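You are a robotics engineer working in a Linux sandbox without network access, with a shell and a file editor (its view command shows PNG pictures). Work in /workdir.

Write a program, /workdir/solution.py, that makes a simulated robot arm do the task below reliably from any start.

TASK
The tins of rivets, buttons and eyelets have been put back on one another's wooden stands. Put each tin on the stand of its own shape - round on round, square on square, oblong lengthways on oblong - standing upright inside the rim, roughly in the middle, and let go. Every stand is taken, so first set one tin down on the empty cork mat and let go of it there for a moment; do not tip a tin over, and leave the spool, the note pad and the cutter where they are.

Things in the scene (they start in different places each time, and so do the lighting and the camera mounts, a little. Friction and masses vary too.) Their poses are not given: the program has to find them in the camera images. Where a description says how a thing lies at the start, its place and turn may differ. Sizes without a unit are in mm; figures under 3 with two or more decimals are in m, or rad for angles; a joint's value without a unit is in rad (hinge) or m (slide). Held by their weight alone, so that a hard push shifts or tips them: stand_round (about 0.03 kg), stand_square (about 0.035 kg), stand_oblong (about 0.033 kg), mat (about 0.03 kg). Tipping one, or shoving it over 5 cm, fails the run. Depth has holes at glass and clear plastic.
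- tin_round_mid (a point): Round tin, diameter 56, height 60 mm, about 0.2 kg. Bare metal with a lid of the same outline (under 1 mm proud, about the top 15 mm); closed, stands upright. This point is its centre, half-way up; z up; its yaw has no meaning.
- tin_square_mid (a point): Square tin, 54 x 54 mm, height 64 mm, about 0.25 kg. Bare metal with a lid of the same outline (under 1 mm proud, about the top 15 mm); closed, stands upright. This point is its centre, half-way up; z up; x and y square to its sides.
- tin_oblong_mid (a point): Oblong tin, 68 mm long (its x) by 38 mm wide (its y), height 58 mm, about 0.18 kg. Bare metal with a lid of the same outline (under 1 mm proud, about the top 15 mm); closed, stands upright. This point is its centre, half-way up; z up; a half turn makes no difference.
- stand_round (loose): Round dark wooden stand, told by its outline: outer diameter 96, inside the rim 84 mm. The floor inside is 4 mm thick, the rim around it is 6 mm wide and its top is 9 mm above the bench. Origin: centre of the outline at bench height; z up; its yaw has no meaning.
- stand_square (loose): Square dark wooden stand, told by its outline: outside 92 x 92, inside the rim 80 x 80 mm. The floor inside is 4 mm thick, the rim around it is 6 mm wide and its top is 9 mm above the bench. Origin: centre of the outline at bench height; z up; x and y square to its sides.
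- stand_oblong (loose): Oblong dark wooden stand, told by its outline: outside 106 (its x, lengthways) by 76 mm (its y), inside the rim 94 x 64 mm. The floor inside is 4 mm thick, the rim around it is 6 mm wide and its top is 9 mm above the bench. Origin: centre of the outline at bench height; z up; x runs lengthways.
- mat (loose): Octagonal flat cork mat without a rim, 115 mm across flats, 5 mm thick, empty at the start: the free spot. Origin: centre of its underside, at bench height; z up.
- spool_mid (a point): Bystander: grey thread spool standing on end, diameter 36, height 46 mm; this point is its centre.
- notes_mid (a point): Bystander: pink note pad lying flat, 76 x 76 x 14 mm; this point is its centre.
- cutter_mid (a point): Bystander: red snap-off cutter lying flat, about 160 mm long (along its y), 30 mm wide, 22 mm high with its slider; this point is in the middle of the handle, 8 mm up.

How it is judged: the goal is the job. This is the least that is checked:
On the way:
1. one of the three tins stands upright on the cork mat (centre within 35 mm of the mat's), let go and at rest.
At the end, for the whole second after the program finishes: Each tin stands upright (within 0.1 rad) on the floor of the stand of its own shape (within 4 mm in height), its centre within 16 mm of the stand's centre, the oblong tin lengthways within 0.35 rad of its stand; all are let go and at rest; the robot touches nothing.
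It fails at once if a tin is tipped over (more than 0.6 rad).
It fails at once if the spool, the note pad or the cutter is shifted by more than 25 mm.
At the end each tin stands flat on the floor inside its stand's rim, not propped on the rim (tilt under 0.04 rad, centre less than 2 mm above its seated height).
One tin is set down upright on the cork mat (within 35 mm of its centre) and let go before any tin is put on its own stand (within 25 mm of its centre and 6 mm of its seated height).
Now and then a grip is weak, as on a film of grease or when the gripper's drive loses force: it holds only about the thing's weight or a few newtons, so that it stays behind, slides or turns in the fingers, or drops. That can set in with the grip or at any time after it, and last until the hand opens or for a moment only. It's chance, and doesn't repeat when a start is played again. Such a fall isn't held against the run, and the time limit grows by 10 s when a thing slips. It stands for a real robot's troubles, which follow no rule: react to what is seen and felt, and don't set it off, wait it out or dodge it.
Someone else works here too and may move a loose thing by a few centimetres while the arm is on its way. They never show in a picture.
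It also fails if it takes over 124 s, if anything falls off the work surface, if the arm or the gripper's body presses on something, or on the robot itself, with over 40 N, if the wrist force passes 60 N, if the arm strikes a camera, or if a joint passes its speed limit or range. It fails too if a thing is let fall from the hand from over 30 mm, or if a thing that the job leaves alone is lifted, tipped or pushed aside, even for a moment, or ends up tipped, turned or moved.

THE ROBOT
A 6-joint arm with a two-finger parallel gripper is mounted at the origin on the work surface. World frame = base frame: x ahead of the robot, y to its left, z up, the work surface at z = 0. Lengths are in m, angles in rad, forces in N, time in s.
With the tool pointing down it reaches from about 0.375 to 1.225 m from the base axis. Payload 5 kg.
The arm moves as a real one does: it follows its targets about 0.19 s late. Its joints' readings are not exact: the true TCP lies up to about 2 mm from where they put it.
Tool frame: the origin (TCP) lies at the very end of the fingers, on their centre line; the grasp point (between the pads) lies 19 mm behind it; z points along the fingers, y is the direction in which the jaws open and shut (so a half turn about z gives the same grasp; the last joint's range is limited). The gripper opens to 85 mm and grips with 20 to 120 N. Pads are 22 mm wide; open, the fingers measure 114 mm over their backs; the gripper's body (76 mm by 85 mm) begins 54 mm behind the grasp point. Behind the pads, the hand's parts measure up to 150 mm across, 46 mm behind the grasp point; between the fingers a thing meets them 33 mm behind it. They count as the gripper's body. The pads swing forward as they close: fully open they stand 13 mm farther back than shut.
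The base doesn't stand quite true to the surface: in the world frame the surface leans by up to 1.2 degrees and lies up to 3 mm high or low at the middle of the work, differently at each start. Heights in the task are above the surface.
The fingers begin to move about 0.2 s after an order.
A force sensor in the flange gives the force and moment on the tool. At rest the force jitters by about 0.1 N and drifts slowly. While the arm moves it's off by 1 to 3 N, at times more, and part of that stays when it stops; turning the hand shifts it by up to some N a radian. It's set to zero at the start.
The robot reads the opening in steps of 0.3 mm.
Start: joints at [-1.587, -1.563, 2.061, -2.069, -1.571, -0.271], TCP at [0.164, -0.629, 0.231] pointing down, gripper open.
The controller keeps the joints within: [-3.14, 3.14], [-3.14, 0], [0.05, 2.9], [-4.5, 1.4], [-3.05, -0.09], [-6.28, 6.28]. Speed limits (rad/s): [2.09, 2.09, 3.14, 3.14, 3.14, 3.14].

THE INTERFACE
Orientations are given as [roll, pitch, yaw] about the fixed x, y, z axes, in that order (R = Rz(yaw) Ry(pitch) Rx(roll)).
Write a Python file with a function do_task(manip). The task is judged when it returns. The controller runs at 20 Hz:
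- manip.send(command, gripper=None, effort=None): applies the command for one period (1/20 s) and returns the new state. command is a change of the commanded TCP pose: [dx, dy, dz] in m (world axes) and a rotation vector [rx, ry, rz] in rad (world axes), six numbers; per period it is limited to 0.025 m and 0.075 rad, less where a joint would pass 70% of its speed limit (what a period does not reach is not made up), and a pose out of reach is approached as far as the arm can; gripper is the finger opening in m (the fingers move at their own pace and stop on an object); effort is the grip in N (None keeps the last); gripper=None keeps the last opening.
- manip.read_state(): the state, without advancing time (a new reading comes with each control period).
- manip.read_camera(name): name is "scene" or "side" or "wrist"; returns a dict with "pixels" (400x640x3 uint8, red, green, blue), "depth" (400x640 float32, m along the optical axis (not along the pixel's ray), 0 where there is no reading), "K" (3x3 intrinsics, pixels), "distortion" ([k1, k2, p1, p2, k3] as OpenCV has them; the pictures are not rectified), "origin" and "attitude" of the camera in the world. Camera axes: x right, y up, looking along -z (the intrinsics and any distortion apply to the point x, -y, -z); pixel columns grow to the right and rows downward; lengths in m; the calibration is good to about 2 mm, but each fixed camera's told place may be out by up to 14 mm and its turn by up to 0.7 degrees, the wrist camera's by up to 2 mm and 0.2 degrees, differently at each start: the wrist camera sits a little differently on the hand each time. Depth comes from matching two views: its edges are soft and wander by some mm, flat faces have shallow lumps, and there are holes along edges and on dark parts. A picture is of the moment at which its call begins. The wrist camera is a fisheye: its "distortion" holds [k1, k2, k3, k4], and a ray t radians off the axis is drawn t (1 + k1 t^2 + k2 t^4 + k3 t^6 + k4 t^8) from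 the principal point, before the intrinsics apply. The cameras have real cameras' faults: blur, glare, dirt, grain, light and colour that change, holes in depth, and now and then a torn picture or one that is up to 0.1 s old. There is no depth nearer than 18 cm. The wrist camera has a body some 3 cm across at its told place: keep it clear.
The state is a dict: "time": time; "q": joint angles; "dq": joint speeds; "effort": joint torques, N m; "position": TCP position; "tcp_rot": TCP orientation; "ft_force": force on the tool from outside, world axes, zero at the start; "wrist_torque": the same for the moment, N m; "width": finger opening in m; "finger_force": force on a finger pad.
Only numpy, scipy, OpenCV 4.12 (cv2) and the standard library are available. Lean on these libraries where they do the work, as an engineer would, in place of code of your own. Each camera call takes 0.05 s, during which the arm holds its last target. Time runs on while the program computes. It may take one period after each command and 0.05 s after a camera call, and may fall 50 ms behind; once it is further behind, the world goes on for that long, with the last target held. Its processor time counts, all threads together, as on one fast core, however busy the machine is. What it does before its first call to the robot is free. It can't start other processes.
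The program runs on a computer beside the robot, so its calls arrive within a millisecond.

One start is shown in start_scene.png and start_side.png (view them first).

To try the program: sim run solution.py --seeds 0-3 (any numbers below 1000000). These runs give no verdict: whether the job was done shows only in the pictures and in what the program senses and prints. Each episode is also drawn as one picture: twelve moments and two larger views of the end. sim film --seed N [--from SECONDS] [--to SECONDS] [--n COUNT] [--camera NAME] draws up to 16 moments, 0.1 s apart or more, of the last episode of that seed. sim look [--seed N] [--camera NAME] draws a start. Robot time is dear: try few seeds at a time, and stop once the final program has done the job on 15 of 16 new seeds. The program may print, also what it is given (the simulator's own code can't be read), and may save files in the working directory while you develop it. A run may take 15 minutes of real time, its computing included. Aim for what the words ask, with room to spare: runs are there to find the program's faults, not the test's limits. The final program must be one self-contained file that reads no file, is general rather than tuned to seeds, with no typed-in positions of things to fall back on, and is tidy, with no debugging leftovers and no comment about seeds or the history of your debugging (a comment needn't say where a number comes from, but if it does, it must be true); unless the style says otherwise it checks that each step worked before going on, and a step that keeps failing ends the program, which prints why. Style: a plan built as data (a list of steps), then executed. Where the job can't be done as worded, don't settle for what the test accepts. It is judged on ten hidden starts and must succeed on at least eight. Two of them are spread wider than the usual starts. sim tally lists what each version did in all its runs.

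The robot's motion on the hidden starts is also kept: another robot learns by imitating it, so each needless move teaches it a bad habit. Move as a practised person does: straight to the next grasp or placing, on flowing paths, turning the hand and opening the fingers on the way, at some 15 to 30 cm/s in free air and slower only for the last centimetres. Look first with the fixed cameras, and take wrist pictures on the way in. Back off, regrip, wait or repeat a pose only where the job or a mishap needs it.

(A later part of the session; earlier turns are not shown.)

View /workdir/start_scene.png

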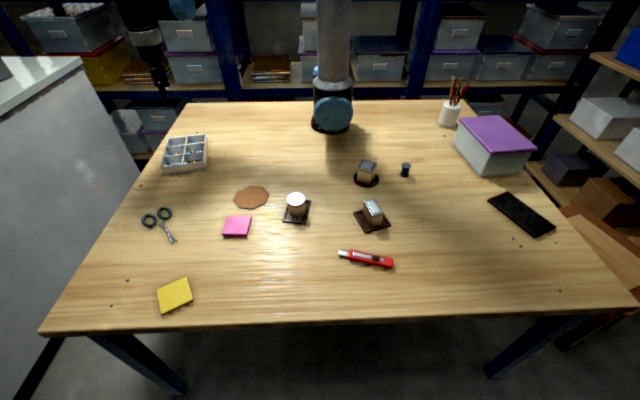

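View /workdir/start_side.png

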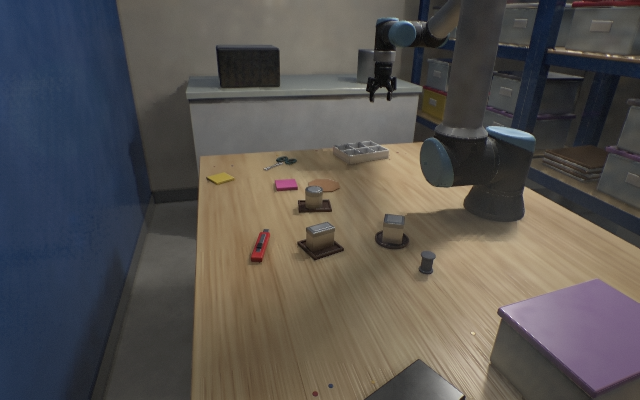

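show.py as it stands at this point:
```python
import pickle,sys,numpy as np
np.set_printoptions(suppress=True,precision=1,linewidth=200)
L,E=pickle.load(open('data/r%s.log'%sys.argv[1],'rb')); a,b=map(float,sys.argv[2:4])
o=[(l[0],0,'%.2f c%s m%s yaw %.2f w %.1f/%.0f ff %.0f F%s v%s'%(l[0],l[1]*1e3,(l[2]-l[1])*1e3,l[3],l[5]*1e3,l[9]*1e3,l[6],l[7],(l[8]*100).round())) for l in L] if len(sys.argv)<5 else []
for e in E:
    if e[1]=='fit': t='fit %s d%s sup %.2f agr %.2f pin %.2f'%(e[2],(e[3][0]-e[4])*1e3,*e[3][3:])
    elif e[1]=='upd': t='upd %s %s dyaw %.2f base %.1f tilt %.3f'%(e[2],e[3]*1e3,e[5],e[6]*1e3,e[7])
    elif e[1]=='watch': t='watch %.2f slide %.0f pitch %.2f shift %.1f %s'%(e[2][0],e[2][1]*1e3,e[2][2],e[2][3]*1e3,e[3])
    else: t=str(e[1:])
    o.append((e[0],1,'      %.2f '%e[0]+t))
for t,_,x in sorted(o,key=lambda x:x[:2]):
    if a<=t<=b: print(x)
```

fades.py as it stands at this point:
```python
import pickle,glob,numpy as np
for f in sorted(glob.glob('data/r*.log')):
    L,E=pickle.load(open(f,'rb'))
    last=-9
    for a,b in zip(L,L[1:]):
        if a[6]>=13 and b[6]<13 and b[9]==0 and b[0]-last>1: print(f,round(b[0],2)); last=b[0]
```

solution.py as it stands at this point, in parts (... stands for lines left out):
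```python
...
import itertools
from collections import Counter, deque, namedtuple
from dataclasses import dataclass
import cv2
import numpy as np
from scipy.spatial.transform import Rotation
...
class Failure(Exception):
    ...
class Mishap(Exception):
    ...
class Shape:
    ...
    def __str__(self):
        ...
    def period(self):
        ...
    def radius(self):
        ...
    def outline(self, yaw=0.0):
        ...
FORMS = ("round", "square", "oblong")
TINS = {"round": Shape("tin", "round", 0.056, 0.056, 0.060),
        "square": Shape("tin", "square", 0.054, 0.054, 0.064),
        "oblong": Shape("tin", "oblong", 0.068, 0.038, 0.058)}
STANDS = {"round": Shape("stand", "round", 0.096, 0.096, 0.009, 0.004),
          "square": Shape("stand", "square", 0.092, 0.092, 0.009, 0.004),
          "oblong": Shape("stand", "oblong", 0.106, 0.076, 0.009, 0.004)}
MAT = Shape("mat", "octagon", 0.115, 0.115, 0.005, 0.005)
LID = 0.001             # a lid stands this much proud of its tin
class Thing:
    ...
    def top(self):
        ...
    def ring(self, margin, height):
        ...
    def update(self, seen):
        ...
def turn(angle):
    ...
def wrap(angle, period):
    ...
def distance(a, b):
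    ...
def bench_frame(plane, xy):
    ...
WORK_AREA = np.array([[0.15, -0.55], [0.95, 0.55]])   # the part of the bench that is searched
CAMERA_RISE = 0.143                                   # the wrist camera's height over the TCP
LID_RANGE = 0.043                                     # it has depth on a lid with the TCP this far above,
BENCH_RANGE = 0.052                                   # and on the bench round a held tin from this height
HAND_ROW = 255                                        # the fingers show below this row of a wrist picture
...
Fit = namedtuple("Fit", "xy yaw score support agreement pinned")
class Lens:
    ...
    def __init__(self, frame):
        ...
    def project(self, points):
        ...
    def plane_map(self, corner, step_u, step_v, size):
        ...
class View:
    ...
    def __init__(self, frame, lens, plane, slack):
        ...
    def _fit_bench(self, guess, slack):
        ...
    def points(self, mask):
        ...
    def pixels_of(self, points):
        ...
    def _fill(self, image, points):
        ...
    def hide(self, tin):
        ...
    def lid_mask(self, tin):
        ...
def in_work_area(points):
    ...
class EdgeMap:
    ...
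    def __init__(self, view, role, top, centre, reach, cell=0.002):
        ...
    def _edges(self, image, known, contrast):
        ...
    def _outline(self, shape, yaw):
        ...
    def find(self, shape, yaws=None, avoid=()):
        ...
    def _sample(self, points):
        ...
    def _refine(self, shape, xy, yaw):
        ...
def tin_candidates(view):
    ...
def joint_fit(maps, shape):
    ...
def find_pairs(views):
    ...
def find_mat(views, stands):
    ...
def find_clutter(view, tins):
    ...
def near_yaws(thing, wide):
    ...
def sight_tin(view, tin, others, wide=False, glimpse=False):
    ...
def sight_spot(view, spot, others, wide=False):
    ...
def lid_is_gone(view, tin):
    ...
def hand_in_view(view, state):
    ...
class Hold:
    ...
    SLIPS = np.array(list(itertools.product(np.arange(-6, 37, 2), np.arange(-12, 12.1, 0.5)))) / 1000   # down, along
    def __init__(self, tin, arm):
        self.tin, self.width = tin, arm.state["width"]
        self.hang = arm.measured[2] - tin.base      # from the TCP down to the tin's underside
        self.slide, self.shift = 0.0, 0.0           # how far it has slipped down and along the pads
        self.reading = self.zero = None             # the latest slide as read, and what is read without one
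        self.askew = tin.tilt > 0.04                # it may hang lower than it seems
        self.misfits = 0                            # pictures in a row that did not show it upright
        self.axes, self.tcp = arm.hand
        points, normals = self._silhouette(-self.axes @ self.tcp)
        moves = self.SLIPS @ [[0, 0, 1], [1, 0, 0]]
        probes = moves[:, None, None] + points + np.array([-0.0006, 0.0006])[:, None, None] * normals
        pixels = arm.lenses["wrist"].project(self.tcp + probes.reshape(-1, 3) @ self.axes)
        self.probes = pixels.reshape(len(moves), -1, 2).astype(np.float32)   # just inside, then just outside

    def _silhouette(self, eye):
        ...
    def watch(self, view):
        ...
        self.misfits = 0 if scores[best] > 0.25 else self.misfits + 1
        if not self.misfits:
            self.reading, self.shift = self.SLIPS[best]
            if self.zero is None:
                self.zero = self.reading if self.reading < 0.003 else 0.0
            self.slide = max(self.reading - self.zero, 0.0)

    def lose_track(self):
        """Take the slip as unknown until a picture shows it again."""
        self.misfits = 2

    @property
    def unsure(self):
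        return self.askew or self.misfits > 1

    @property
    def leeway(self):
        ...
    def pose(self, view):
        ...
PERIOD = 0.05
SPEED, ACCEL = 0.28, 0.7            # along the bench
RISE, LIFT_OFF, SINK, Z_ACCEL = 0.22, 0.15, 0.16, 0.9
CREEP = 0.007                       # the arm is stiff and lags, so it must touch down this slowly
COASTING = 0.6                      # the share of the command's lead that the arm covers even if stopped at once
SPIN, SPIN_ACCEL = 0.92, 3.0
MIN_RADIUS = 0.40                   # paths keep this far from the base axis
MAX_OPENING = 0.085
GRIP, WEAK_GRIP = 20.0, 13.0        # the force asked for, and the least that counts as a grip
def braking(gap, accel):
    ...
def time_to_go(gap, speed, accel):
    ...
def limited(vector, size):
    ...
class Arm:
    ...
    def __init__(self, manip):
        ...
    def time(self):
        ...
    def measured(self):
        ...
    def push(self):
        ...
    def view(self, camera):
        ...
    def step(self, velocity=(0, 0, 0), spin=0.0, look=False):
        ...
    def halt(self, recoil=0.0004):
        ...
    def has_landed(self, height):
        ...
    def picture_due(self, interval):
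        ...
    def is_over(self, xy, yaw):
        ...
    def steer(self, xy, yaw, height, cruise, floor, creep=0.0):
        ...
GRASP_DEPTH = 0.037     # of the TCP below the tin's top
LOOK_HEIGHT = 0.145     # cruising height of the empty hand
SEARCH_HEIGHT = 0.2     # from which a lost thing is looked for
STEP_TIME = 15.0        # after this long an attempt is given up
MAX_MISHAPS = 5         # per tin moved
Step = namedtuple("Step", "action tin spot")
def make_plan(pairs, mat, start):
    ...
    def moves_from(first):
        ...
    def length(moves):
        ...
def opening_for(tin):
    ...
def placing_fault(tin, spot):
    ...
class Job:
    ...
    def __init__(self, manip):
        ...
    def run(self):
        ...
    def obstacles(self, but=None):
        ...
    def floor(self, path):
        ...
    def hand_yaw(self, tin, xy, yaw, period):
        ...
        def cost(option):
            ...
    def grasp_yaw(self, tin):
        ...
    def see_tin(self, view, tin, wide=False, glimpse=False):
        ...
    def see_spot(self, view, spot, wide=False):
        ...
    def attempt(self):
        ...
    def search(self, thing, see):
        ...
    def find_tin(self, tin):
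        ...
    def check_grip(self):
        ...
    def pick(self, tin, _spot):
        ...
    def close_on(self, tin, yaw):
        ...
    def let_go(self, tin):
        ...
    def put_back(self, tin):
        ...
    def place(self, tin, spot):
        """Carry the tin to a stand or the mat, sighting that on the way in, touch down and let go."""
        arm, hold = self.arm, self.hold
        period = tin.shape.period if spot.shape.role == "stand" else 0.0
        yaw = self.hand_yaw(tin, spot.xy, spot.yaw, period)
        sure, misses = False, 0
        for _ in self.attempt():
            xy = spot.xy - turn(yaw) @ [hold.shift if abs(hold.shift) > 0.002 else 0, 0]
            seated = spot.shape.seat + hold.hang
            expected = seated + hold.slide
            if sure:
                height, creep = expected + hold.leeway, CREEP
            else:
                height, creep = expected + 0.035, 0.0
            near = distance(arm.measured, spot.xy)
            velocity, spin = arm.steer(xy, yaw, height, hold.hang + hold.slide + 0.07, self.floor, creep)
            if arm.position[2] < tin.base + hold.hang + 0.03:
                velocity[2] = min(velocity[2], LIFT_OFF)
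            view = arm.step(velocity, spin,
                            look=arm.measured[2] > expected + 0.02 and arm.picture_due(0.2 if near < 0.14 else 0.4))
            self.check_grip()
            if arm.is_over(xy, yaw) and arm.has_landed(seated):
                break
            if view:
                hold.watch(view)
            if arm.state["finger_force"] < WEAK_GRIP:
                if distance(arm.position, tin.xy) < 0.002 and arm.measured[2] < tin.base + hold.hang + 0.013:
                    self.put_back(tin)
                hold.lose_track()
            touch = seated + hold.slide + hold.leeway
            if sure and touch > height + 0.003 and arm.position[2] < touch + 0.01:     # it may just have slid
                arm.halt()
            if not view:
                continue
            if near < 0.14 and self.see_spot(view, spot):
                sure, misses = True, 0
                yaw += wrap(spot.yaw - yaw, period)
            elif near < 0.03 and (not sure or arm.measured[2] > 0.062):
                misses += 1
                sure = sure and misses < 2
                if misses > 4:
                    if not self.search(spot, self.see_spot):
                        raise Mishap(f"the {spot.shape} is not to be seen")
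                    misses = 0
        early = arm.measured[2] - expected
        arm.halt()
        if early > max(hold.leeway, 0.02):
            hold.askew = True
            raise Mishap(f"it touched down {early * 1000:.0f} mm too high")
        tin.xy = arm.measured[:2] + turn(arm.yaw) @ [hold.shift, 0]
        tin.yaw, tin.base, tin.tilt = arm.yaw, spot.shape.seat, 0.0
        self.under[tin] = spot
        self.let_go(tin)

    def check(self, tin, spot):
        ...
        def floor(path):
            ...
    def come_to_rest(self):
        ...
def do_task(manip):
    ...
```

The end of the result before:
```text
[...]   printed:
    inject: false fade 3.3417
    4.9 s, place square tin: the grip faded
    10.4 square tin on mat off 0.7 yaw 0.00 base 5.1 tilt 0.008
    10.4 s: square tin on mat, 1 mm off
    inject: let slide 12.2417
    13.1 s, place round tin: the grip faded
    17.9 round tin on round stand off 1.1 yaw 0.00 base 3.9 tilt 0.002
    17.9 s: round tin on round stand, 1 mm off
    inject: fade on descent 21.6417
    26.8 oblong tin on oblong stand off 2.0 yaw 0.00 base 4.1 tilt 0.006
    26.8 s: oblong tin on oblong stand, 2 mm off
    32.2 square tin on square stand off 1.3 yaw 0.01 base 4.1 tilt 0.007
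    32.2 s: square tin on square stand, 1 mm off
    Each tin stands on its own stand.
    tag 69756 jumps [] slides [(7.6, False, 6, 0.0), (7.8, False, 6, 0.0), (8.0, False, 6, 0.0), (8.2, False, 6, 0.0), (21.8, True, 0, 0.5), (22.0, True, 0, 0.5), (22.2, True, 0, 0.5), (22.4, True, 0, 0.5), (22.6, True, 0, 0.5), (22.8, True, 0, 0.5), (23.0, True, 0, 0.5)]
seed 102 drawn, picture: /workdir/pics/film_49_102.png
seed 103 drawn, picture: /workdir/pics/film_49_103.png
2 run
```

```bash
cd /workdir; python3 show.py 69756 3.1 8.4 | grep -v -e fit -e upd; echo; python3 show.py 69756 12.1 13.2 | grep -v -e fit -e upd; echo;  python3 show.py 69756 21.4 26 | grep -v -e fit -e upd | awk 'NR<25||NR%4==0'
```

```text
3.14 c[ 351.7 -321.8   31. ] m[ 0.2 -0.3  0.5] yaw -1.32 w 53.8/0 ff 23 F[-1.6  3.4 12. ] v[0. 0. 0.]
      3.14 ('done', 'pick', 'square tin', np.float64(0.027474193604428345), 0.053785)
3.19 c[ 351.7 -321.8   34.2] m[ 0.2 -0.4 -2.7] yaw -1.32 w 53.8/0 ff 23 F[-2.2  4.2 14.2] v[0. 0. 6.]
3.24 c[ 351.7 -321.8   40.5] m[ 0.2 -0.3 -8.9] yaw -1.32 w 53.8/0 ff 21 F[ 0.5  0.4 -1.8] v[ 0.  0. 13.]
3.29 c[ 351.7 -321.8   48. ] m[ -0.1   0.1 -15.5] yaw -1.32 w 53.8/0 ff 21 F[ 0.2  0.2 -2.6] v[ 0.  0. 15.]
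3.34 c[ 351.7 -321.8   55.5] m[ -0.2   0.3 -20.3] yaw -1.32 w 53.8/0 ff 17 F[-0.4 -0.8 -3.5] v[ 0.  0. 15.]
3.39 c[ 351.7 -321.8   47.3] m[-0.2  0.2 -7.8] yaw -1.32 w 53.8/0 ff 12 F[-0.2 -0.  -2.8] v[0. 0. 0.]
      3.39 ('halt',)
3.44 c[ 351.7 -321.8   47.3] m[-0.   0.  -3.2] yaw -1.32 w 53.4/0 ff 30 F[-0.6 -0.2 -0.4] v[0. 0. 0.]
3.49 c[ 351.7 -321.8   47.3] m[ 0.1 -0.2 -1. ] yaw -1.32 w 53.4/0 ff 30 F[ 0.6 -0.5 -1.9] v[0. 0. 0.]
3.54 c[ 351.7 -321.8   47.3] m[ 0.1 -0.1 -0.3] yaw -1.32 w 53.4/0 ff 30 F[ 0.1 -0.3 -2.1] v[0. 0. 0.]
3.59 c[ 351.7 -321.8   47.3] m[ 0.  -0.  -0.1] yaw -1.32 w 53.4/0 ff 30 F[ 0.3 -0.2 -2.3] v[0. 0. 0.]
3.64 c[ 351.7 -321.8   47.3] m[ 0.   0.  -0.1] yaw -1.32 w 53.4/0 ff 30 F[ 0.5 -0.2 -2.1] v[0. 0. 0.]
3.69 c[ 351.7 -321.8   47.3] m[-0.   0.1 -0.1] yaw -1.32 w 53.4/0 ff 30 F[ 0.3 -0.4 -2.2] v[0. 0. 0.]
3.74 c[ 351.7 -321.8   47.3] m[-0.1  0.1 -0.1] yaw -1.32 w 53.4/0 ff 30 F[ 0.2 -0.4 -2.1] v[0. 0. 0.]
3.79 c[ 351.7 -321.8   47. ] m[-0.1  0.1  0.2] yaw -1.32 w 53.4/0 ff 30 F[ 0.4 -0.6 -2.2] v[ 0.  0. -1.]
3.84 c[ 351.7 -321.8   46.6] m[-0.1  0.1  0.6] yaw -1.32 w 53.4/0 ff 30 F[ 0.5 -0.2 -2.1] v[ 0.  0. -1.]
3.89 c[ 351.7 -321.8   46.3] m[-0.1  0.1  0.8] yaw -1.32 w 53.4/0 ff 30 F[ 0.5 -0.5 -2.1] v[ 0.  0. -1.]
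3.94 c[ 351.7 -321.8   45.9] m[-0.1  0.1  1. ] yaw -1.32 w 53.4/0 ff 30 F[ 0.8 -0.5 -2. ] v[ 0.  0. -1.]
3.99 c[ 351.7 -321.8   45.6] m[-0.1  0.1  1.1] yaw -1.32 w 53.4/0 ff 30 F[ 0.5 -0.4 -2.1] v[ 0.  0. -1.]
4.04 c[ 351.7 -321.8   45.2] m[-0.1  0.1  1.1] yaw -1.32 w 53.4/0 ff 30 F[ 0.3 -0.6 -2.4] v[ 0.  0. -1.]
4.09 c[ 351.7 -321.8   44.9] m[-0.1  0.1  1.1] yaw -1.32 w 53.4/0 ff 30 F[-0.2 -0.3 -2.4] v[ 0.  0. -1.]
4.14 c[ 351.7 -321.8   44.5] m[-0.1  0.1  1.2] yaw -1.32 w 53.4/0 ff 30 F[ 0.5 -0.5 -2. ] v[ 0.  0. -1.]
4.19 c[ 351.7 -321.8   44.2] m[-0.1  0.1  1.2] yaw -1.32 w 53.4/0 ff 30 F[ 0.  -0.3 -2.2] v[ 0.  0. -1.]
4.24 c[ 351.7 -321.8   43.8] m[-0.1  0.1  1.2] yaw -1.32 w 53.4/0 ff 30 F[ 0.2  0.  -2.2] v[ 0.  0. -1.]
4.29 c[ 351.7 -321.8   43.5] m[-0.1  0.1  1.2] yaw -1.32 w 53.4/0 ff 30 F[-0.1 -0.1 -1.9] v[ 0.  0. -1.]
4.34 c[ 351.7 -321.8   43.1] m[-0.1  0.1  1.2] yaw -1.32 w 53.4/0 ff 30 F[-0.2 -0.1 -1.7] v[ 0.  0. -1.]
4.39 c[ 351.7 -321.8   42.8] m[-0.1  0.1  1.2] yaw -1.32 w 53.4/0 ff 30 F[-0.1  0.  -1.7] v[ 0.  0. -1.]
4.44 c[ 351.7 -321.8   42.4] m[-0.1  0.1  1.2] yaw -1.32 w 53.4/0 ff 30 F[-0.   0.1 -1.7] v[ 0.  0. -1.]
4.49 c[ 351.7 -321.8   42.1] m[-0.1  0.1  1.2] yaw -1.32 w 53.4/0 ff 30 F[ 0.4 -0.1 -1.9] v[ 0.  0. -1.]
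4.54 c[ 351.7 -321.8   41.7] m[-0.1  0.1  1.2] yaw -1.32 w 53.4/0 ff 30 F[-0.1 -0.3 -2.3] v[ 0.  0. -1.]
4.59 c[ 351.7 -321.8   41.4] m[ 0.  -0.1  1.4] yaw -1.32 w 53.4/0 ff 32 F[-1.9  2.5 11.9] v[ 0.  0. -1.]
4.64 c[ 351.7 -321.8   43.1] m[ 0.2 -0.4 -0.5] yaw -1.32 w 53.4/0 ff 33 F[-2.7  4.  19.5] v[0. 0. 0.]
      4.64 ('halt',)
4.69 c[ 351.7 -321.8   43.1] m[ 0.4 -0.6 -0.4] yaw -1.32 w 53.4/85 ff 32 F[-1.7  3.1 16.2] v[0. 0. 0.]
4.74 c[ 351.7 -321.8   43.1] m[ 0.3 -0.5 -0.3] yaw -1.32 w 53.4/85 ff 31 F[ 1.  -1.   3.1] v[0. 0. 0.]
4.79 c[ 351.7 -321.8   43.1] m[ 0.2 -0.3 -0.3] yaw -1.32 w 53.4/85 ff 30 F[ 0.5 -0.3 -0.5] v[0. 0. 0.]
4.84 c[ 351.7 -321.8   43.1] m[ 0.  -0.1 -0.3] yaw -1.32 w 53.4/85 ff 30 F[ 0.3 -0.3 -1.4] v[0. 0. 0.]
4.89 c[ 351.7 -321.8   43.1] m[ 0.  -0.  -0.2] yaw -1.32 w 59.3/85 ff 0 F[ 0.1 -0.2 -0. ] v[0. 0. 0.]
4.94 c[ 351.7 -321.8   43.1] m[ 0.  -0.  -0.1] yaw -1.32 w 66.3/85 ff 0 F[ 0.1 -0.1 -0.2] v[0. 0. 0.]
4.99 c[ 351.7 -321.8   40. ] m[ 0.  -0.   3.1] yaw -1.32 w 73.2/85 ff 0 F[ 0.3 -0.3 -0.1] v[ 0.  0. -6.]
5.04 c[ 351.7 -321.8   36.9] m[ 0.  -0.   5.9] yaw -1.32 w 80.2/85 ff 0 F[ 0.3 -0.6  0.6] v[ 0.  0. -6.]
5.09 c[ 351.7 -321.8   34.7] m[ 0.1 -0.1  7.3] yaw -1.32 w 84.7/85 ff 0 F[-0.  -0.9  0.8] v[ 0.  0. -5.]
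5.14 c[ 351.7 -321.8   33.1] m[ 0.1 -0.1  7.2] yaw -1.32 w 85.0/0 ff 0 F[-0.4 -0.9  0.1] v[ 0.  0. -3.]
5.19 c[ 351.7 -321.8   32.1] m[ 0.  -0.1  6.2] yaw -1.32 w 85.0/0 ff 0 F[ 0.5 -0.1  0.6] v[ 0.  0. -2.]
5.24 c[ 351.7 -321.8   31.5] m[ 0.  -0.   4.9] yaw -1.32 w 85.0/0 ff 0 F[ 0.3  0.1 -0. ] v[ 0.  0. -1.]
5.29 c[ 351.7 -321.8   31.2] m[ 0.  -0.   3.6] yaw -1.32 w 85.0/0 ff 0 F[ 0.6 -0.5 -0.1] v[ 0.  0. -1.]
5.34 c[ 351.7 -321.8   31.1] m[-0.   0.   2.4] yaw -1.32 w 79.5/0 ff 0 F[-0.3 -0.2  0.4] v[ 0.  0. -0.]
5.39 c[ 351.7 -321.8   31. ] m[-0.   0.   1.5] yaw -1.32 w 72.9/0 ff 0 F[-0.6  0.   0.1] v[ 0.  0. -0.]
5.44 c[ 351.7 -321.8   31. ] m[-0.  0.  1.] yaw -1.32 w 65.9/0 ff 0 F[-0.3  0.2  0.2] v[ 0.  0. -0.]
5.49 c[ 351.7 -321.8   31. ] m[-0.   0.   0.6] yaw -1.32 w 58.6/0 ff 0 F[-0.2  0.1  0.2] v[ 0.  0. -0.]
5.54 c[ 351.7 -321.8   31. ] m[ 0.  -0.1  0.4] yaw -1.32 w 53.8/0 ff 22 F[ 1.4 -1.   3.3] v[ 0.  0. -0.]
5.59 c[ 351.7 -321.8   31. ] m[ 0.1 -0.3  0.4] yaw -1.32 w 53.8/0 ff 23 F[-1.6  2.8 11.2] v[0. 0. 0.]
      5.59 ('done', 'pick', 'square tin', np.float64(0.02743474569171506), 0.053785)
5.64 c[ 351.7 -321.8   34.2] m[ 0.2 -0.3 -2.7] yaw -1.32 w 53.8/0 ff 23 F[-1.9  3.1 13.1] v[0. 0. 6.]
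5.69 c[ 351.7 -321.8   40.5] m[ 0.1 -0.3 -8.9] yaw -1.32 w 53.8/0 ff 22 F[-0.1 -0.5 -2.5] v[ 0.  0. 13.]
5.74 c[ 351.7 -321.8   48. ] m[ -0.1   0.1 -15.5] yaw -1.32 w 53.8/0 ff 22 F[-0.8  0.5 -3.5] v[ 0.  0. 15.]
5.79 c[ 351.7 -321.8   55.5] m[ -0.2   0.3 -20.3] yaw -1.32 w 53.8/0 ff 22 F[ 0.1  0.4 -3.6] v[ 0.  0. 15.]
5.84 c[ 351.7 -321.8   63. ] m[ -0.2   0.3 -23.4] yaw -1.32 w 53.8/0 ff 22 F[-0.4  0.5 -3.1] v[ 0.  0. 15.]
5.89 c[ 351.7 -321.8   72.3] m[ -0.1   0.2 -27.2] yaw -1.32 w 53.8/0 ff 22 F[-0.3  0.9 -3. ] v[ 0.  0. 19.]
5.94 c[ 352.9 -319.7   79.9] m[ -1.3  -2.  -28.3] yaw -1.32 w 53.8/0 ff 22 F[-0.7  1.2 -2.8] v[ 2.  4. 15.]
5.99 c[ 355.3 -315.4   85.9] m[ -3.6  -6.2 -26.9] yaw -1.32 w 53.8/0 ff 22 F[-0.6 -0.9 -3.3] v[ 5.  8. 12.]
6.09 c[ 361.8 -304.3   92.6] m[ -8.  -14.4 -18.7] yaw -1.32 w 53.8/0 ff 22 F[-0.7 -2.  -1.6] v[ 9. 15.  9.]
      6.09 watch 0.00 slide 0 pitch 0.00 shift -0.5 False
6.14 c[ 370.9 -288.4   96. ] m[-14.7 -26.3 -15.5] yaw -1.32 w 53.8/0 ff 22 F[ 0.4  0.3 -0.4] v[12. 21.  5.]
6.19 c[ 377.9 -276.2   96.8] m[-18.8 -33.6 -11.3] yaw -1.32 w 53.8/0 ff 22 F[-2.  -1.9 -1.8] v[14. 24.  2.]
6.24 c[ 384.9 -264.1   97.2] m[-21.5 -38.4  -7.7] yaw -1.32 w 53.8/0 ff 22 F[-1.6 -1.7 -0.9] v[14. 24.  1.]
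6.29 c[ 391.9 -252.    97.3] m[-23.  -41.2  -4.9] yaw -1.32 w 53.8/0 ff 22 F[-0.7 -0.8 -2. ] v[14. 24.  0.]
6.34 c[ 398.9 -239.9   97.4] m[-23.9 -42.8  -3.1] yaw -1.32 w 53.8/0 ff 22 F[ 0.6 -0.7 -3. ] v[14. 24.  0.]
6.39 c[ 405.9 -227.7   97.4] m[-24.4 -43.7  -1.9] yaw -1.32 w 53.8/0 ff 22 F[ 1.1 -0.3 -3.1] v[14. 24.  0.]
6.49 c[ 416.4 -209.6   97.4] m[-21.  -38.   -0.7] yaw -1.32 w 53.8/0 ff 22 F[ 0.7 -1.2 -2.2] v[14. 24.  0.]
      6.49 watch 0.00 slide 0 pitch 0.00 shift -0.5 False
6.54 c[ 426.9 -191.4   97.4] m[-24.3 -43.7  -0.4] yaw -1.32 w 53.8/0 ff 22 F[ 1.9  2.  -2.5] v[14. 24.  0.]
6.59 c[ 433.9 -179.2   97.4] m[-25.  -44.8  -0.3] yaw -1.32 w 53.8/0 ff 22 F[-1.3 -1.4 -3.1] v[14. 24.  0.]
6.64 c[ 440.9 -167.1   97.4] m[-25.3 -45.3  -0.2] yaw -1.32 w 53.8/0 ff 22 F[ 0.6 -1.1 -2.3] v[14. 24.  0.]
6.69 c[ 447.9 -155.    97.4] m[-25.3 -45.3  -0.1] yaw -1.32 w 53.8/0 ff 22 F[ 0.3 -1.8 -1.7] v[14. 24.  0.]
6.74 c[ 454.9 -142.9   97.4] m[-25.2 -45.2  -0.1] yaw -1.32 w 53.8/0 ff 22 F[-0.6 -2.2 -0.4] v[14. 24.  0.]
6.79 c[ 461.9 -130.7   97.4] m[-25.2 -45.2  -0.1] yaw -1.32 w 53.8/0 ff 22 F[-0.6 -2.  -1.4] v[14. 24.  0.]
6.89 c[ 472.4 -112.5   97.4] m[-21.4 -38.6  -0.1] yaw -1.32 w 53.8/0 ff 22 F[-0.1 -1.6 -2.5] v[14. 24.  0.]
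      6.89 watch 0.00 slide 0 pitch 0.00 shift -0.5 False
6.94 c[482.9 -94.4  97.4] m[-24.5 -44.2  -0. ] yaw -1.32 w 53.8/0 ff 22 F[ 1.6  1.4 -3.4] v[14. 24.  0.]
6.99 c[489.9 -82.2  97.4] m[-25.2 -45.2   0. ] yaw -1.32 w 53.8/0 ff 22 F[-0.7 -1.3 -2.2] v[14. 24.  0.]
7.04 c[496.9 -70.1  97.4] m[-25.5 -45.6   0. ] yaw -1.32 w 53.8/0 ff 22 F[-0.4 -1.3 -2.1] v[14. 24.  0.]
7.09 c[503.9 -58.   97.4] m[-25.4 -45.6   0. ] yaw -1.32 w 53.8/0 ff 22 F[-0.4  0.1 -2.2] v[14. 24.  0.]
7.14 c[510.9 -45.9  97.4] m[-25.4 -45.5   0. ] yaw -1.32 w 53.8/0 ff 22 F[-1.7 -0.9 -0.4] v[14. 24.  0.]
7.19 c[517.9 -33.7  97.4] m[-25.3 -45.4   0. ] yaw -1.32 w 53.8/0 ff 22 F[-0.6  0.1 -1.9] v[14. 24.  0.]
7.29 c[528.4 -15.5  97.4] m[-21.5 -38.9   0. ] yaw -1.32 w 53.8/0 ff 22 F[ 0.6 -1.8 -2.7] v[14. 24.  0.]
      7.29 watch 0.00 slide 0 pitch 0.00 shift -0.5 False
7.34 c[538.9   2.6  97.4] m[-24.7 -44.4   0.3] yaw -1.32 w 53.8/0 ff 22 F[ 2.4  0.4 -2.2] v[14. 24.  0.]
7.39 c[545.9  14.8  97.4] m[-25.4 -45.4   0.4] yaw -1.32 w 53.8/0 ff 15 F[ 0.5 -0.9 -3.2] v[14. 24.  0.]
7.44 c[552.9  26.9  97.4] m[-25.6 -45.7   0.4] yaw -1.32 w 53.4/0 ff 31 F[-1.  -0.5 -2. ] v[14. 24.  0.]
7.49 c[559.9  39.   97.4] m[-25.6 -45.7   0.3] yaw -1.32 w 53.4/0 ff 31 F[-1.1  0.1 -2.6] v[14. 24.  0.]
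7.54 c[566.9  51.1  97.4] m[-25.5 -45.6   0.3] yaw -1.32 w 53.4/0 ff 31 F[-1.3 -0.8 -0.6] v[14. 24.  0.]
7.64 c[577.4  69.3  97.4] m[-21.6 -39.    0.2] yaw -1.32 w 53.4/0 ff 31 F[-0.5 -2.6 -2.4] v[14. 24.  0.]
      7.64 watch 0.00 slide 6 pitch 0.00 shift 0.0 False
7.69 c[587.5  82.  101.5] m[-24.4 -39.   -3.7] yaw -1.32 w 53.4/0 ff 31 F[ 0.8  0.1 -2.5] v[14. 17.  5.]
7.74 c[592.9  88.4 101.1] m[-23.6 -34.6  -3. ] yaw -1.32 w 53.4/0 ff 31 F[-1.4 -0.9 -2.9] v[11. 13. -1.]
7.84 c[599.5  96.2  93.4] m[-17.  -23.2   6. ] yaw -1.32 w 53.4/0 ff 31 F[-0.6  0.1  0.6] v[  9.  10. -10.]
      7.84 watch 0.00 slide 6 pitch 0.00 shift 0.0 False
7.89 c[604.2 101.9  84.8] m[-15.6 -20.9  13.5] yaw -1.32 w 53.4/0 ff 31 F[ 0.6  1.2 -0.7] v[  6.   8. -11.]
7.94 c[606.1 104.3  79. ] m[-12.8 -17.   17.2] yaw -1.32 w 53.4/0 ff 31 F[ 0.3 -0.3  0.1] v[  4.   5. -12.]
8.04 c[608.  106.6  68. ] m[-7.1 -9.5 19.5] yaw -1.32 w 53.4/0 ff 31 F[-0.3 -0.3  0.2] v[  3.   3. -15.]
      8.04 watch 0.00 slide 6 pitch 0.00 shift 0.0 False
8.09 c[608.3 107.4  59.2] m[-4.8 -6.9 22.2] yaw -1.32 w 53.4/0 ff 31 F[-0.6 -0.3 -2.9] v[  0.   1. -12.]
8.14 c[608.3 107.5  54.8] m[-3.1 -4.5 20.9] yaw -1.32 w 53.4/0 ff 31 F[-0.1  0.4 -1.8] v[ 0.  0. -9.]
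8.24 c[608.3 107.5  49.5] m[-1.1 -1.7 14.7] yaw -1.32 w 53.4/0 ff 31 F[ 0.3 -0.7 -2.1] v[ 0.  0. -7.]
      8.24 watch 0.00 slide 6 pitch 0.00 shift 0.0 False
8.29 c[607.9 107.7  46. ] m[-0.4 -1.2 12.9] yaw -1.32 w 53.4/0 ff 31 F[-0.  -0.7 -3.4] v[-1.  0. -5.]
8.34 c[607.9 107.7  44.8] m[-0.2 -0.8 10.2] yaw -1.32 w 53.4/0 ff 31 F[-0.6 -0.2 -2.1] v[-0.  0. -2.]
8.39 c[607.9 107.7  44.1] m[-0.1 -0.5  7.5] yaw -1.32 w 53.4/0 ff 31 F[-1.  -0.5 -1.3] v[-0.  0. -1.]

12.14 c[595.7 -75.3  30.2] m[ 0.3 -0.1 -2.7] yaw -1.32 w 55.5/0 ff 21 F[-3.4  0.6 10.7] v[0. 0. 6.]
12.19 c[595.7 -75.3  36.5] m[ 0.3 -0.1 -8.9] yaw -1.32 w 55.5/0 ff 22 F[ 0.  -0.5 -1.5] v[ 0.  0. 13.]
12.24 c[595.7 -75.3  44. ] m[ -0.1   0.  -15.5] yaw -1.32 w 55.5/0 ff 22 F[-0.4 -0.2 -3.3] v[ 0.  0. 15.]
12.29 c[595.7 -75.3  37.8] m[-0.3  0.1 -6.7] yaw -1.32 w 55.5/58 ff 22 F[-0.3  0.  -3.3] v[0. 0. 0.]
      12.29 ('halt',)
12.34 c[595.7 -75.3  37.8] m[-0.2  0.1 -3.1] yaw -1.32 w 55.5/58 ff 22 F[-0.5 -0.4 -0.4] v[0. 0. 0.]
12.39 c[595.7 -75.3  37.8] m[ 0.1 -0.  -1.2] yaw -1.32 w 55.5/0 ff 22 F[ 0.4  0.4 -1.9] v[0. 0. 0.]
12.44 c[595.7 -75.3  37.8] m[ 0.1 -0.  -0.5] yaw -1.32 w 55.5/0 ff 22 F[ 0.7  0.3 -1.6] v[0. 0. 0.]
12.49 c[595.7 -75.3  37.8] m[ 0.1 -0.  -0.2] yaw -1.32 w 57.6/0 ff 0 F[ 0.2  0.5 -0.3] v[0. 0. 0.]
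12.54 c[595.7 -75.3  37.8] m[ 0.1 -0.  -0.1] yaw -1.32 w 57.6/0 ff 0 F[ 0.3  0.4 -0.4] v[0. 0. 0.]
12.59 c[595.7 -75.3  37.8] m[ 0.  -0.  -0.1] yaw -1.32 w 55.2/0 ff 25 F[ 0.   0.2 -2.2] v[0. 0. 0.]
12.64 c[595.7 -75.3  37.8] m[-0.   0.  -0.1] yaw -1.32 w 55.2/0 ff 25 F[ 0.1 -0.1 -2. ] v[0. 0. 0.]
12.69 c[595.7 -75.3  37.4] m[-0.1  0.   0.3] yaw -1.32 w 55.2/0 ff 25 F[ 0.   0.1 -2.1] v[ 0.  0. -1.]
12.74 c[595.7 -75.3  37.1] m[-0.1  0.   0.6] yaw -1.32 w 55.2/0 ff 25 F[-0.4  0.6 -1.1] v[ 0.  0. -1.]
12.79 c[595.7 -75.3  36.7] m[-0.   0.   0.9] yaw -1.32 w 55.2/0 ff 25 F[-1.   0.4  1.9] v[ 0.  0. -1.]
12.84 c[595.7 -75.3  38. ] m[ 0.1 -0.  -0.5] yaw -1.32 w 55.2/0 ff 26 F[-2.2  1.1  7. ] v[0. 0. 0.]
      12.84 ('halt',)
12.89 c[595.7 -75.3  38. ] m[ 0.2 -0.1 -0.4] yaw -1.32 w 55.2/85 ff 26 F[-2.   1.   6.2] v[0. 0. 0.]
12.94 c[595.7 -75.3  38. ] m[ 0.2 -0.1 -0.4] yaw -1.32 w 55.2/85 ff 25 F[ 0.2 -0.3 -0.9] v[0. 0. 0.]
12.99 c[595.7 -75.3  38. ] m[ 0.  -0.  -0.3] yaw -1.32 w 55.2/85 ff 25 F[ 0.2 -0.1 -2.2] v[0. 0. 0.]
13.04 c[595.7 -75.3  38. ] m[-0.   0.  -0.3] yaw -1.32 w 55.2/85 ff 25 F[ 0.4  0.3 -2.4] v[0. 0. 0.]
13.09 c[595.7 -75.3  38. ] m[-0.   0.  -0.2] yaw -1.32 w 61.1/85 ff 0 F[ 0.4  0.2 -0.5] v[0. 0. 0.]
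13.14 c[595.7 -75.3  38. ] m[-0.   0.  -0.1] yaw -1.32 w 68.0/85 ff 0 F[-0.   0.3 -0.4] v[0. 0. 0.]
13.19 c[595.7 -75.3  34.8] m[ 0.  -0.   3.1] yaw -1.32 w 75.0/85 ff 0 F[ 0.   0.3 -0.6] v[-0. -0. -6.]

21.44 c[589.3 -82.   54.5] m[ -3.7 -13.6  20.6] yaw 0.24 w 37.8/0 ff 21 F[-0.5  2.5 -1.7] v[  1.   4. -15.]
21.49 c[589.5 -81.4  48.3] m[-2.7 -9.8 22.5] yaw 0.24 w 37.8/0 ff 21 F[-1.7  1.4 -1. ] v[  0.   1. -12.]
21.59 c[589.7 -80.9  40.4] m[-1.  -4.4 18.6] yaw 0.24 w 37.8/0 ff 21 F[-0.1  1.7 -0.2] v[  0.   1. -11.]
      21.59 watch 0.00 slide 0 pitch 0.00 shift 0.5 False
21.64 c[589.4 -81.1  34.6] m[-0.4 -2.4 18. ] yaw 0.24 w 37.8/0 ff 21 F[-1.8  1.4 -2. ] v[-0. -0. -8.]
21.69 c[589.4 -81.1  53. ] m[-0.3 -1.3 -5.6] yaw 0.24 w 37.8/0 ff 21 F[-0.9  1.3 -1.9] v[0. 0. 0.]
      21.69 ('halt',)
21.79 c[589.4 -81.2  52.4] m[-0.6 -0.1 -7.4] yaw 0.24 w 37.8/0 ff 21 F[-1.8  1.7 -2.4] v[-0. -0. -1.]
      21.79 watch 0.00 slide 0 pitch 0.00 shift 0.5 True
21.84 c[589.4 -81.3  51.9] m[-0.3  0.1 -4.5] yaw 0.24 w 37.8/0 ff 21 F[-1.4  2.2 -2.2] v[ 0. -0. -1.]
21.89 c[589.4 -81.3  51.6] m[-0.1  0.1 -2.2] yaw 0.24 w 37.8/0 ff 21 F[-1.7  2.5 -2.6] v[ 0. -0. -1.]
21.99 c[589.4 -81.3  51. ] m[ 0.   0.  -0.1] yaw 0.24 w 37.8/0 ff 21 F[-1.3  1.8 -1.9] v[ 0. -0. -1.]
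      21.99 watch 0.00 slide 0 pitch 0.00 shift 0.5 True
22.04 c[589.1 -81.7  50.5] m[0.3 0.4 0.6] yaw 0.25 w 37.8/0 ff 21 F[-1.4  1.5 -2. ] v[-0. -1. -1.]
22.09 c[589.1 -81.8  50.2] m[0.2 0.4 0.9] yaw 0.25 w 37.8/0 ff 21 F[-1.5  1.7 -2. ] v[-0. -0. -1.]
22.19 c[589.1 -81.8  49.6] m[0.1 0.2 0.9] yaw 0.25 w 37.8/0 ff 21 F[-1.6  1.4 -1.8] v[-0. -0. -1.]
      22.19 watch 0.00 slide 0 pitch 0.00 shift 0.5 True
22.24 c[589.1 -82.2  49.1] m[0.  0.5 1.1] yaw 0.25 w 37.8/0 ff 21 F[-1.4  1.6 -1.2] v[-0. -0. -1.]
22.29 c[589.1 -82.2  48.8] m[-0.   0.5  1.2] yaw 0.25 w 37.8/0 ff 21 F[-2.   1.7 -1.4] v[-0. -0. -1.]
22.39 c[589.1 -82.2  48.2] m[-0.1  0.3  1. ] yaw 0.25 w 37.8/0 ff 21 F[-2.1  1.6 -1.9] v[-0. -0. -1.]
      22.39 watch 0.00 slide 0 pitch 0.00 shift 0.5 True
22.44 c[589.  -82.5  47.7] m[-0.   0.5  1.2] yaw 0.25 w 37.8/0 ff 21 F[-2.2  2.1 -1.4] v[-0. -0. -1.]
22.49 c[589.  -82.5  47.4] m[-0.   0.4  1.2] yaw 0.25 w 37.8/0 ff 21 F[-1.6  1.8 -1.5] v[-0. -0. -1.]
22.59 c[589.  -82.5  46.8] m[-0.1  0.2  1. ] yaw 0.25 w 37.8/0 ff 21 F[-0.6  2.1 -1.7] v[-0. -0. -1.]
22.79 c[589.  -82.5  45.4] m[-0.1  0.1  1. ] yaw 0.25 w 37.8/0 ff 21 F[-0.9  1.7 -1.7] v[ 0. -0. -1.]
22.99 c[589.1 -82.3  44. ] m[-0.1 -0.   1. ] yaw 0.25 w 37.8/0 ff 21 F[-1.4  1.7 -1.1] v[ 0.  0. -1.]
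23.14 c[589.3 -81.9  42.8] m[-0.2 -0.3  1.2] yaw 0.24 w 37.8/0 ff 21 F[-0.9  2.  -2.3] v[ 0.  0. -1.]
23.34 c[589.3 -81.9  41.4] m[-0.1 -0.   1.2] yaw 0.24 w 37.8/0 ff 21 F[-1.2  1.6 -1.6] v[ 0.  0. -1.]
23.54 c[589.3 -81.9  40. ] m[-0.1  0.   1.2] yaw 0.24 w 37.8/0 ff 21 F[-0.2  1.5 -2. ] v[ 0.  0. -1.]
23.74 c[589.3 -81.9  38.6] m[-0.1  0.   1.2] yaw 0.24 w 37.8/0 ff 21 F[-1.   2.  -1.8] v[ 0.  0. -1.]
23.94 c[589.3 -81.9  37.2] m[-0.1  0.   1.2] yaw 0.24 w 37.8/0 ff 21 F[-1.8  2.3 -1.6] v[ 0.  0. -1.]
24.14 c[589.3 -81.9  35.8] m[-0.1  0.   1.2] yaw 0.24 w 37.8/0 ff 21 F[-1.   1.7 -1.7] v[ 0.  0. -1.]
24.34 c[589.3 -81.9  34.4] m[-0.1  0.   1.2] yaw 0.24 w 37.8/0 ff 21 F[-1.8  1.6 -1.6] v[ 0.  0. -1.]
24.54 c[589.3 -81.9  33. ] m[-0.1  0.   1.2] yaw 0.24 w 37.8/0 ff 21 F[-1.3  1.8 -1.9] v[ 0.  0. -1.]
24.74 c[589.3 -81.9  31.6] m[-0.1  0.   1.2] yaw 0.24 w 37.8/0 ff 21 F[-1.5  1.9 -1.6] v[ 0.  0. -1.]
24.94 c[589.3 -81.9  30.2] m[-0.1  0.   1.2] yaw 0.24 w 37.8/0 ff 21 F[-1.2  1.8 -1.2] v[ 0.  0. -1.]
25.14 c[589.3 -81.9  28.8] m[-0.1  0.   1.2] yaw 0.24 w 37.8/0 ff 21 F[-1.3  1.9 -0.9] v[ 0.  0. -1.]
25.34 c[589.3 -81.9  27.4] m[-0.1  0.1  1.2] yaw 0.24 w 37.8/0 ff 21 F[-0.9  1.6 -1.3] v[ 0.  0. -1.]
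25.54 c[589.3 -81.9  26. ] m[-0.1  0.   1.2] yaw 0.24 w 37.8/0 ff 21 F[-1.2  2.  -1.3] v[ 0.  0. -1.]
25.74 c[589.3 -81.9  24.6] m[-0.1  0.   1.2] yaw 0.24 w 37.8/0 ff 21 F[-1.2  1.9 -1.1] v[ 0.  0. -1.]
25.89 c[589.3 -81.9  25.9] m[ 0.4 -0.2 -0.4] yaw 0.24 w 37.8/70 ff 23 F[-4.2  3.3 12.2] v[0. 0. 0.]
```

```bash
cd /workdir; python3 - <<'E'
import pickle,glob,numpy as np
from collections import Counter
C=Counter()
for f in sorted(glob.glob('data/r*.log')):
    L,E=pickle.load(open(f,'rb'))
    for z,a,b in zip(L,L[1:],L[2:]):
        if z[6]>=13 and a[6]>=13 and b[6]>=13 and b[9]==0 and np.linalg.norm(b[8])>.002:
            d=abs(a[6]-b[6]);C[int(d)]+=1
            if d>3: print(f,round(b[0],2),round(a[6],1),round(b[6],1),(b[2]*1e3).round(),b[8].round(2))
print(C)
E
python3 - <<'E'
s=open('/workdir/solution.py').read()
def rep(a,b):
    global s
    assert s.count(a)==1,a
    s=s.replace(a,b)
rep('''    def lose_track(self):
        """Take the slip as unknown until a picture shows it again."""
        self.misfits = 2
''','''    def feel(self, force):
        """With a weak or changing grip force the slip counts as unknown, until a picture shows it again."""
        if force < WEAK_GRIP or abs(force - self.force) > 4:
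            self.misfits = 2
        self.force = force
''')
rep('''self.tin, self.width = tin, arm.state["width"]''','''self.tin, self.width, self.force = tin, arm.state["width"], arm.state["finger_force"]''')
rep('''            if arm.state["finger_force"] < WEAK_GRIP:
                if distance(arm.position, tin.xy) < 0.002 and arm.measured[2] < tin.base + hold.hang + 0.013:
                    self.put_back(tin)
                hold.lose_track()
''','''            hold.feel(arm.state["finger_force"])
            barely_lifted = distance(arm.position, tin.xy) < 0.002 and arm.measured[2] < tin.base + hold.hang + 0.013
            if barely_lifted and hold.force < WEAK_GRIP:
                self.put_back(tin)
''')
open('/workdir/solution.py','w').write(s)
E
awk 'length>120' solution.py
```

```text
data/r65731.log 31.73 21.5 24.8 [557.  14.  31.] [ 0.   -0.   -0.02]
data/r66387.log 6.97 20.7 24.3 [ 373. -266.   26.] [-0.   -0.   -0.01]
data/r68718.log 13.58 21.7 27.0 [475.  49.  35.] [0.   0.   0.22]
data/r69749.log 7.06 21.2 24.9 [ 411. -273.   26.] [-0.   -0.   -0.01]
data/r69756.log 3.34 21.2 16.7 [ 351. -322.   35.] [0.   0.   0.15]
data/r69756.log 7.39 21.5 14.6 [521. -31.  98.] [0.14 0.24 0.  ]
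data/r69756.log 7.44 14.6 30.8 [527. -19.  98.] [0.14 0.24 0.  ]
data/r71470.log 12.97 22.3 26.1 [ 468. -330.   32.] [ 0.   -0.   -0.02]
data/r71470.log 26.58 29.8 33.7 [546. 168.  28.] [-0.   -0.   -0.02]
Counter({0: 4215, 1: 108, 2: 17, 3: 5, 5: 1, 4: 1, 6: 1, 16: 1})
```

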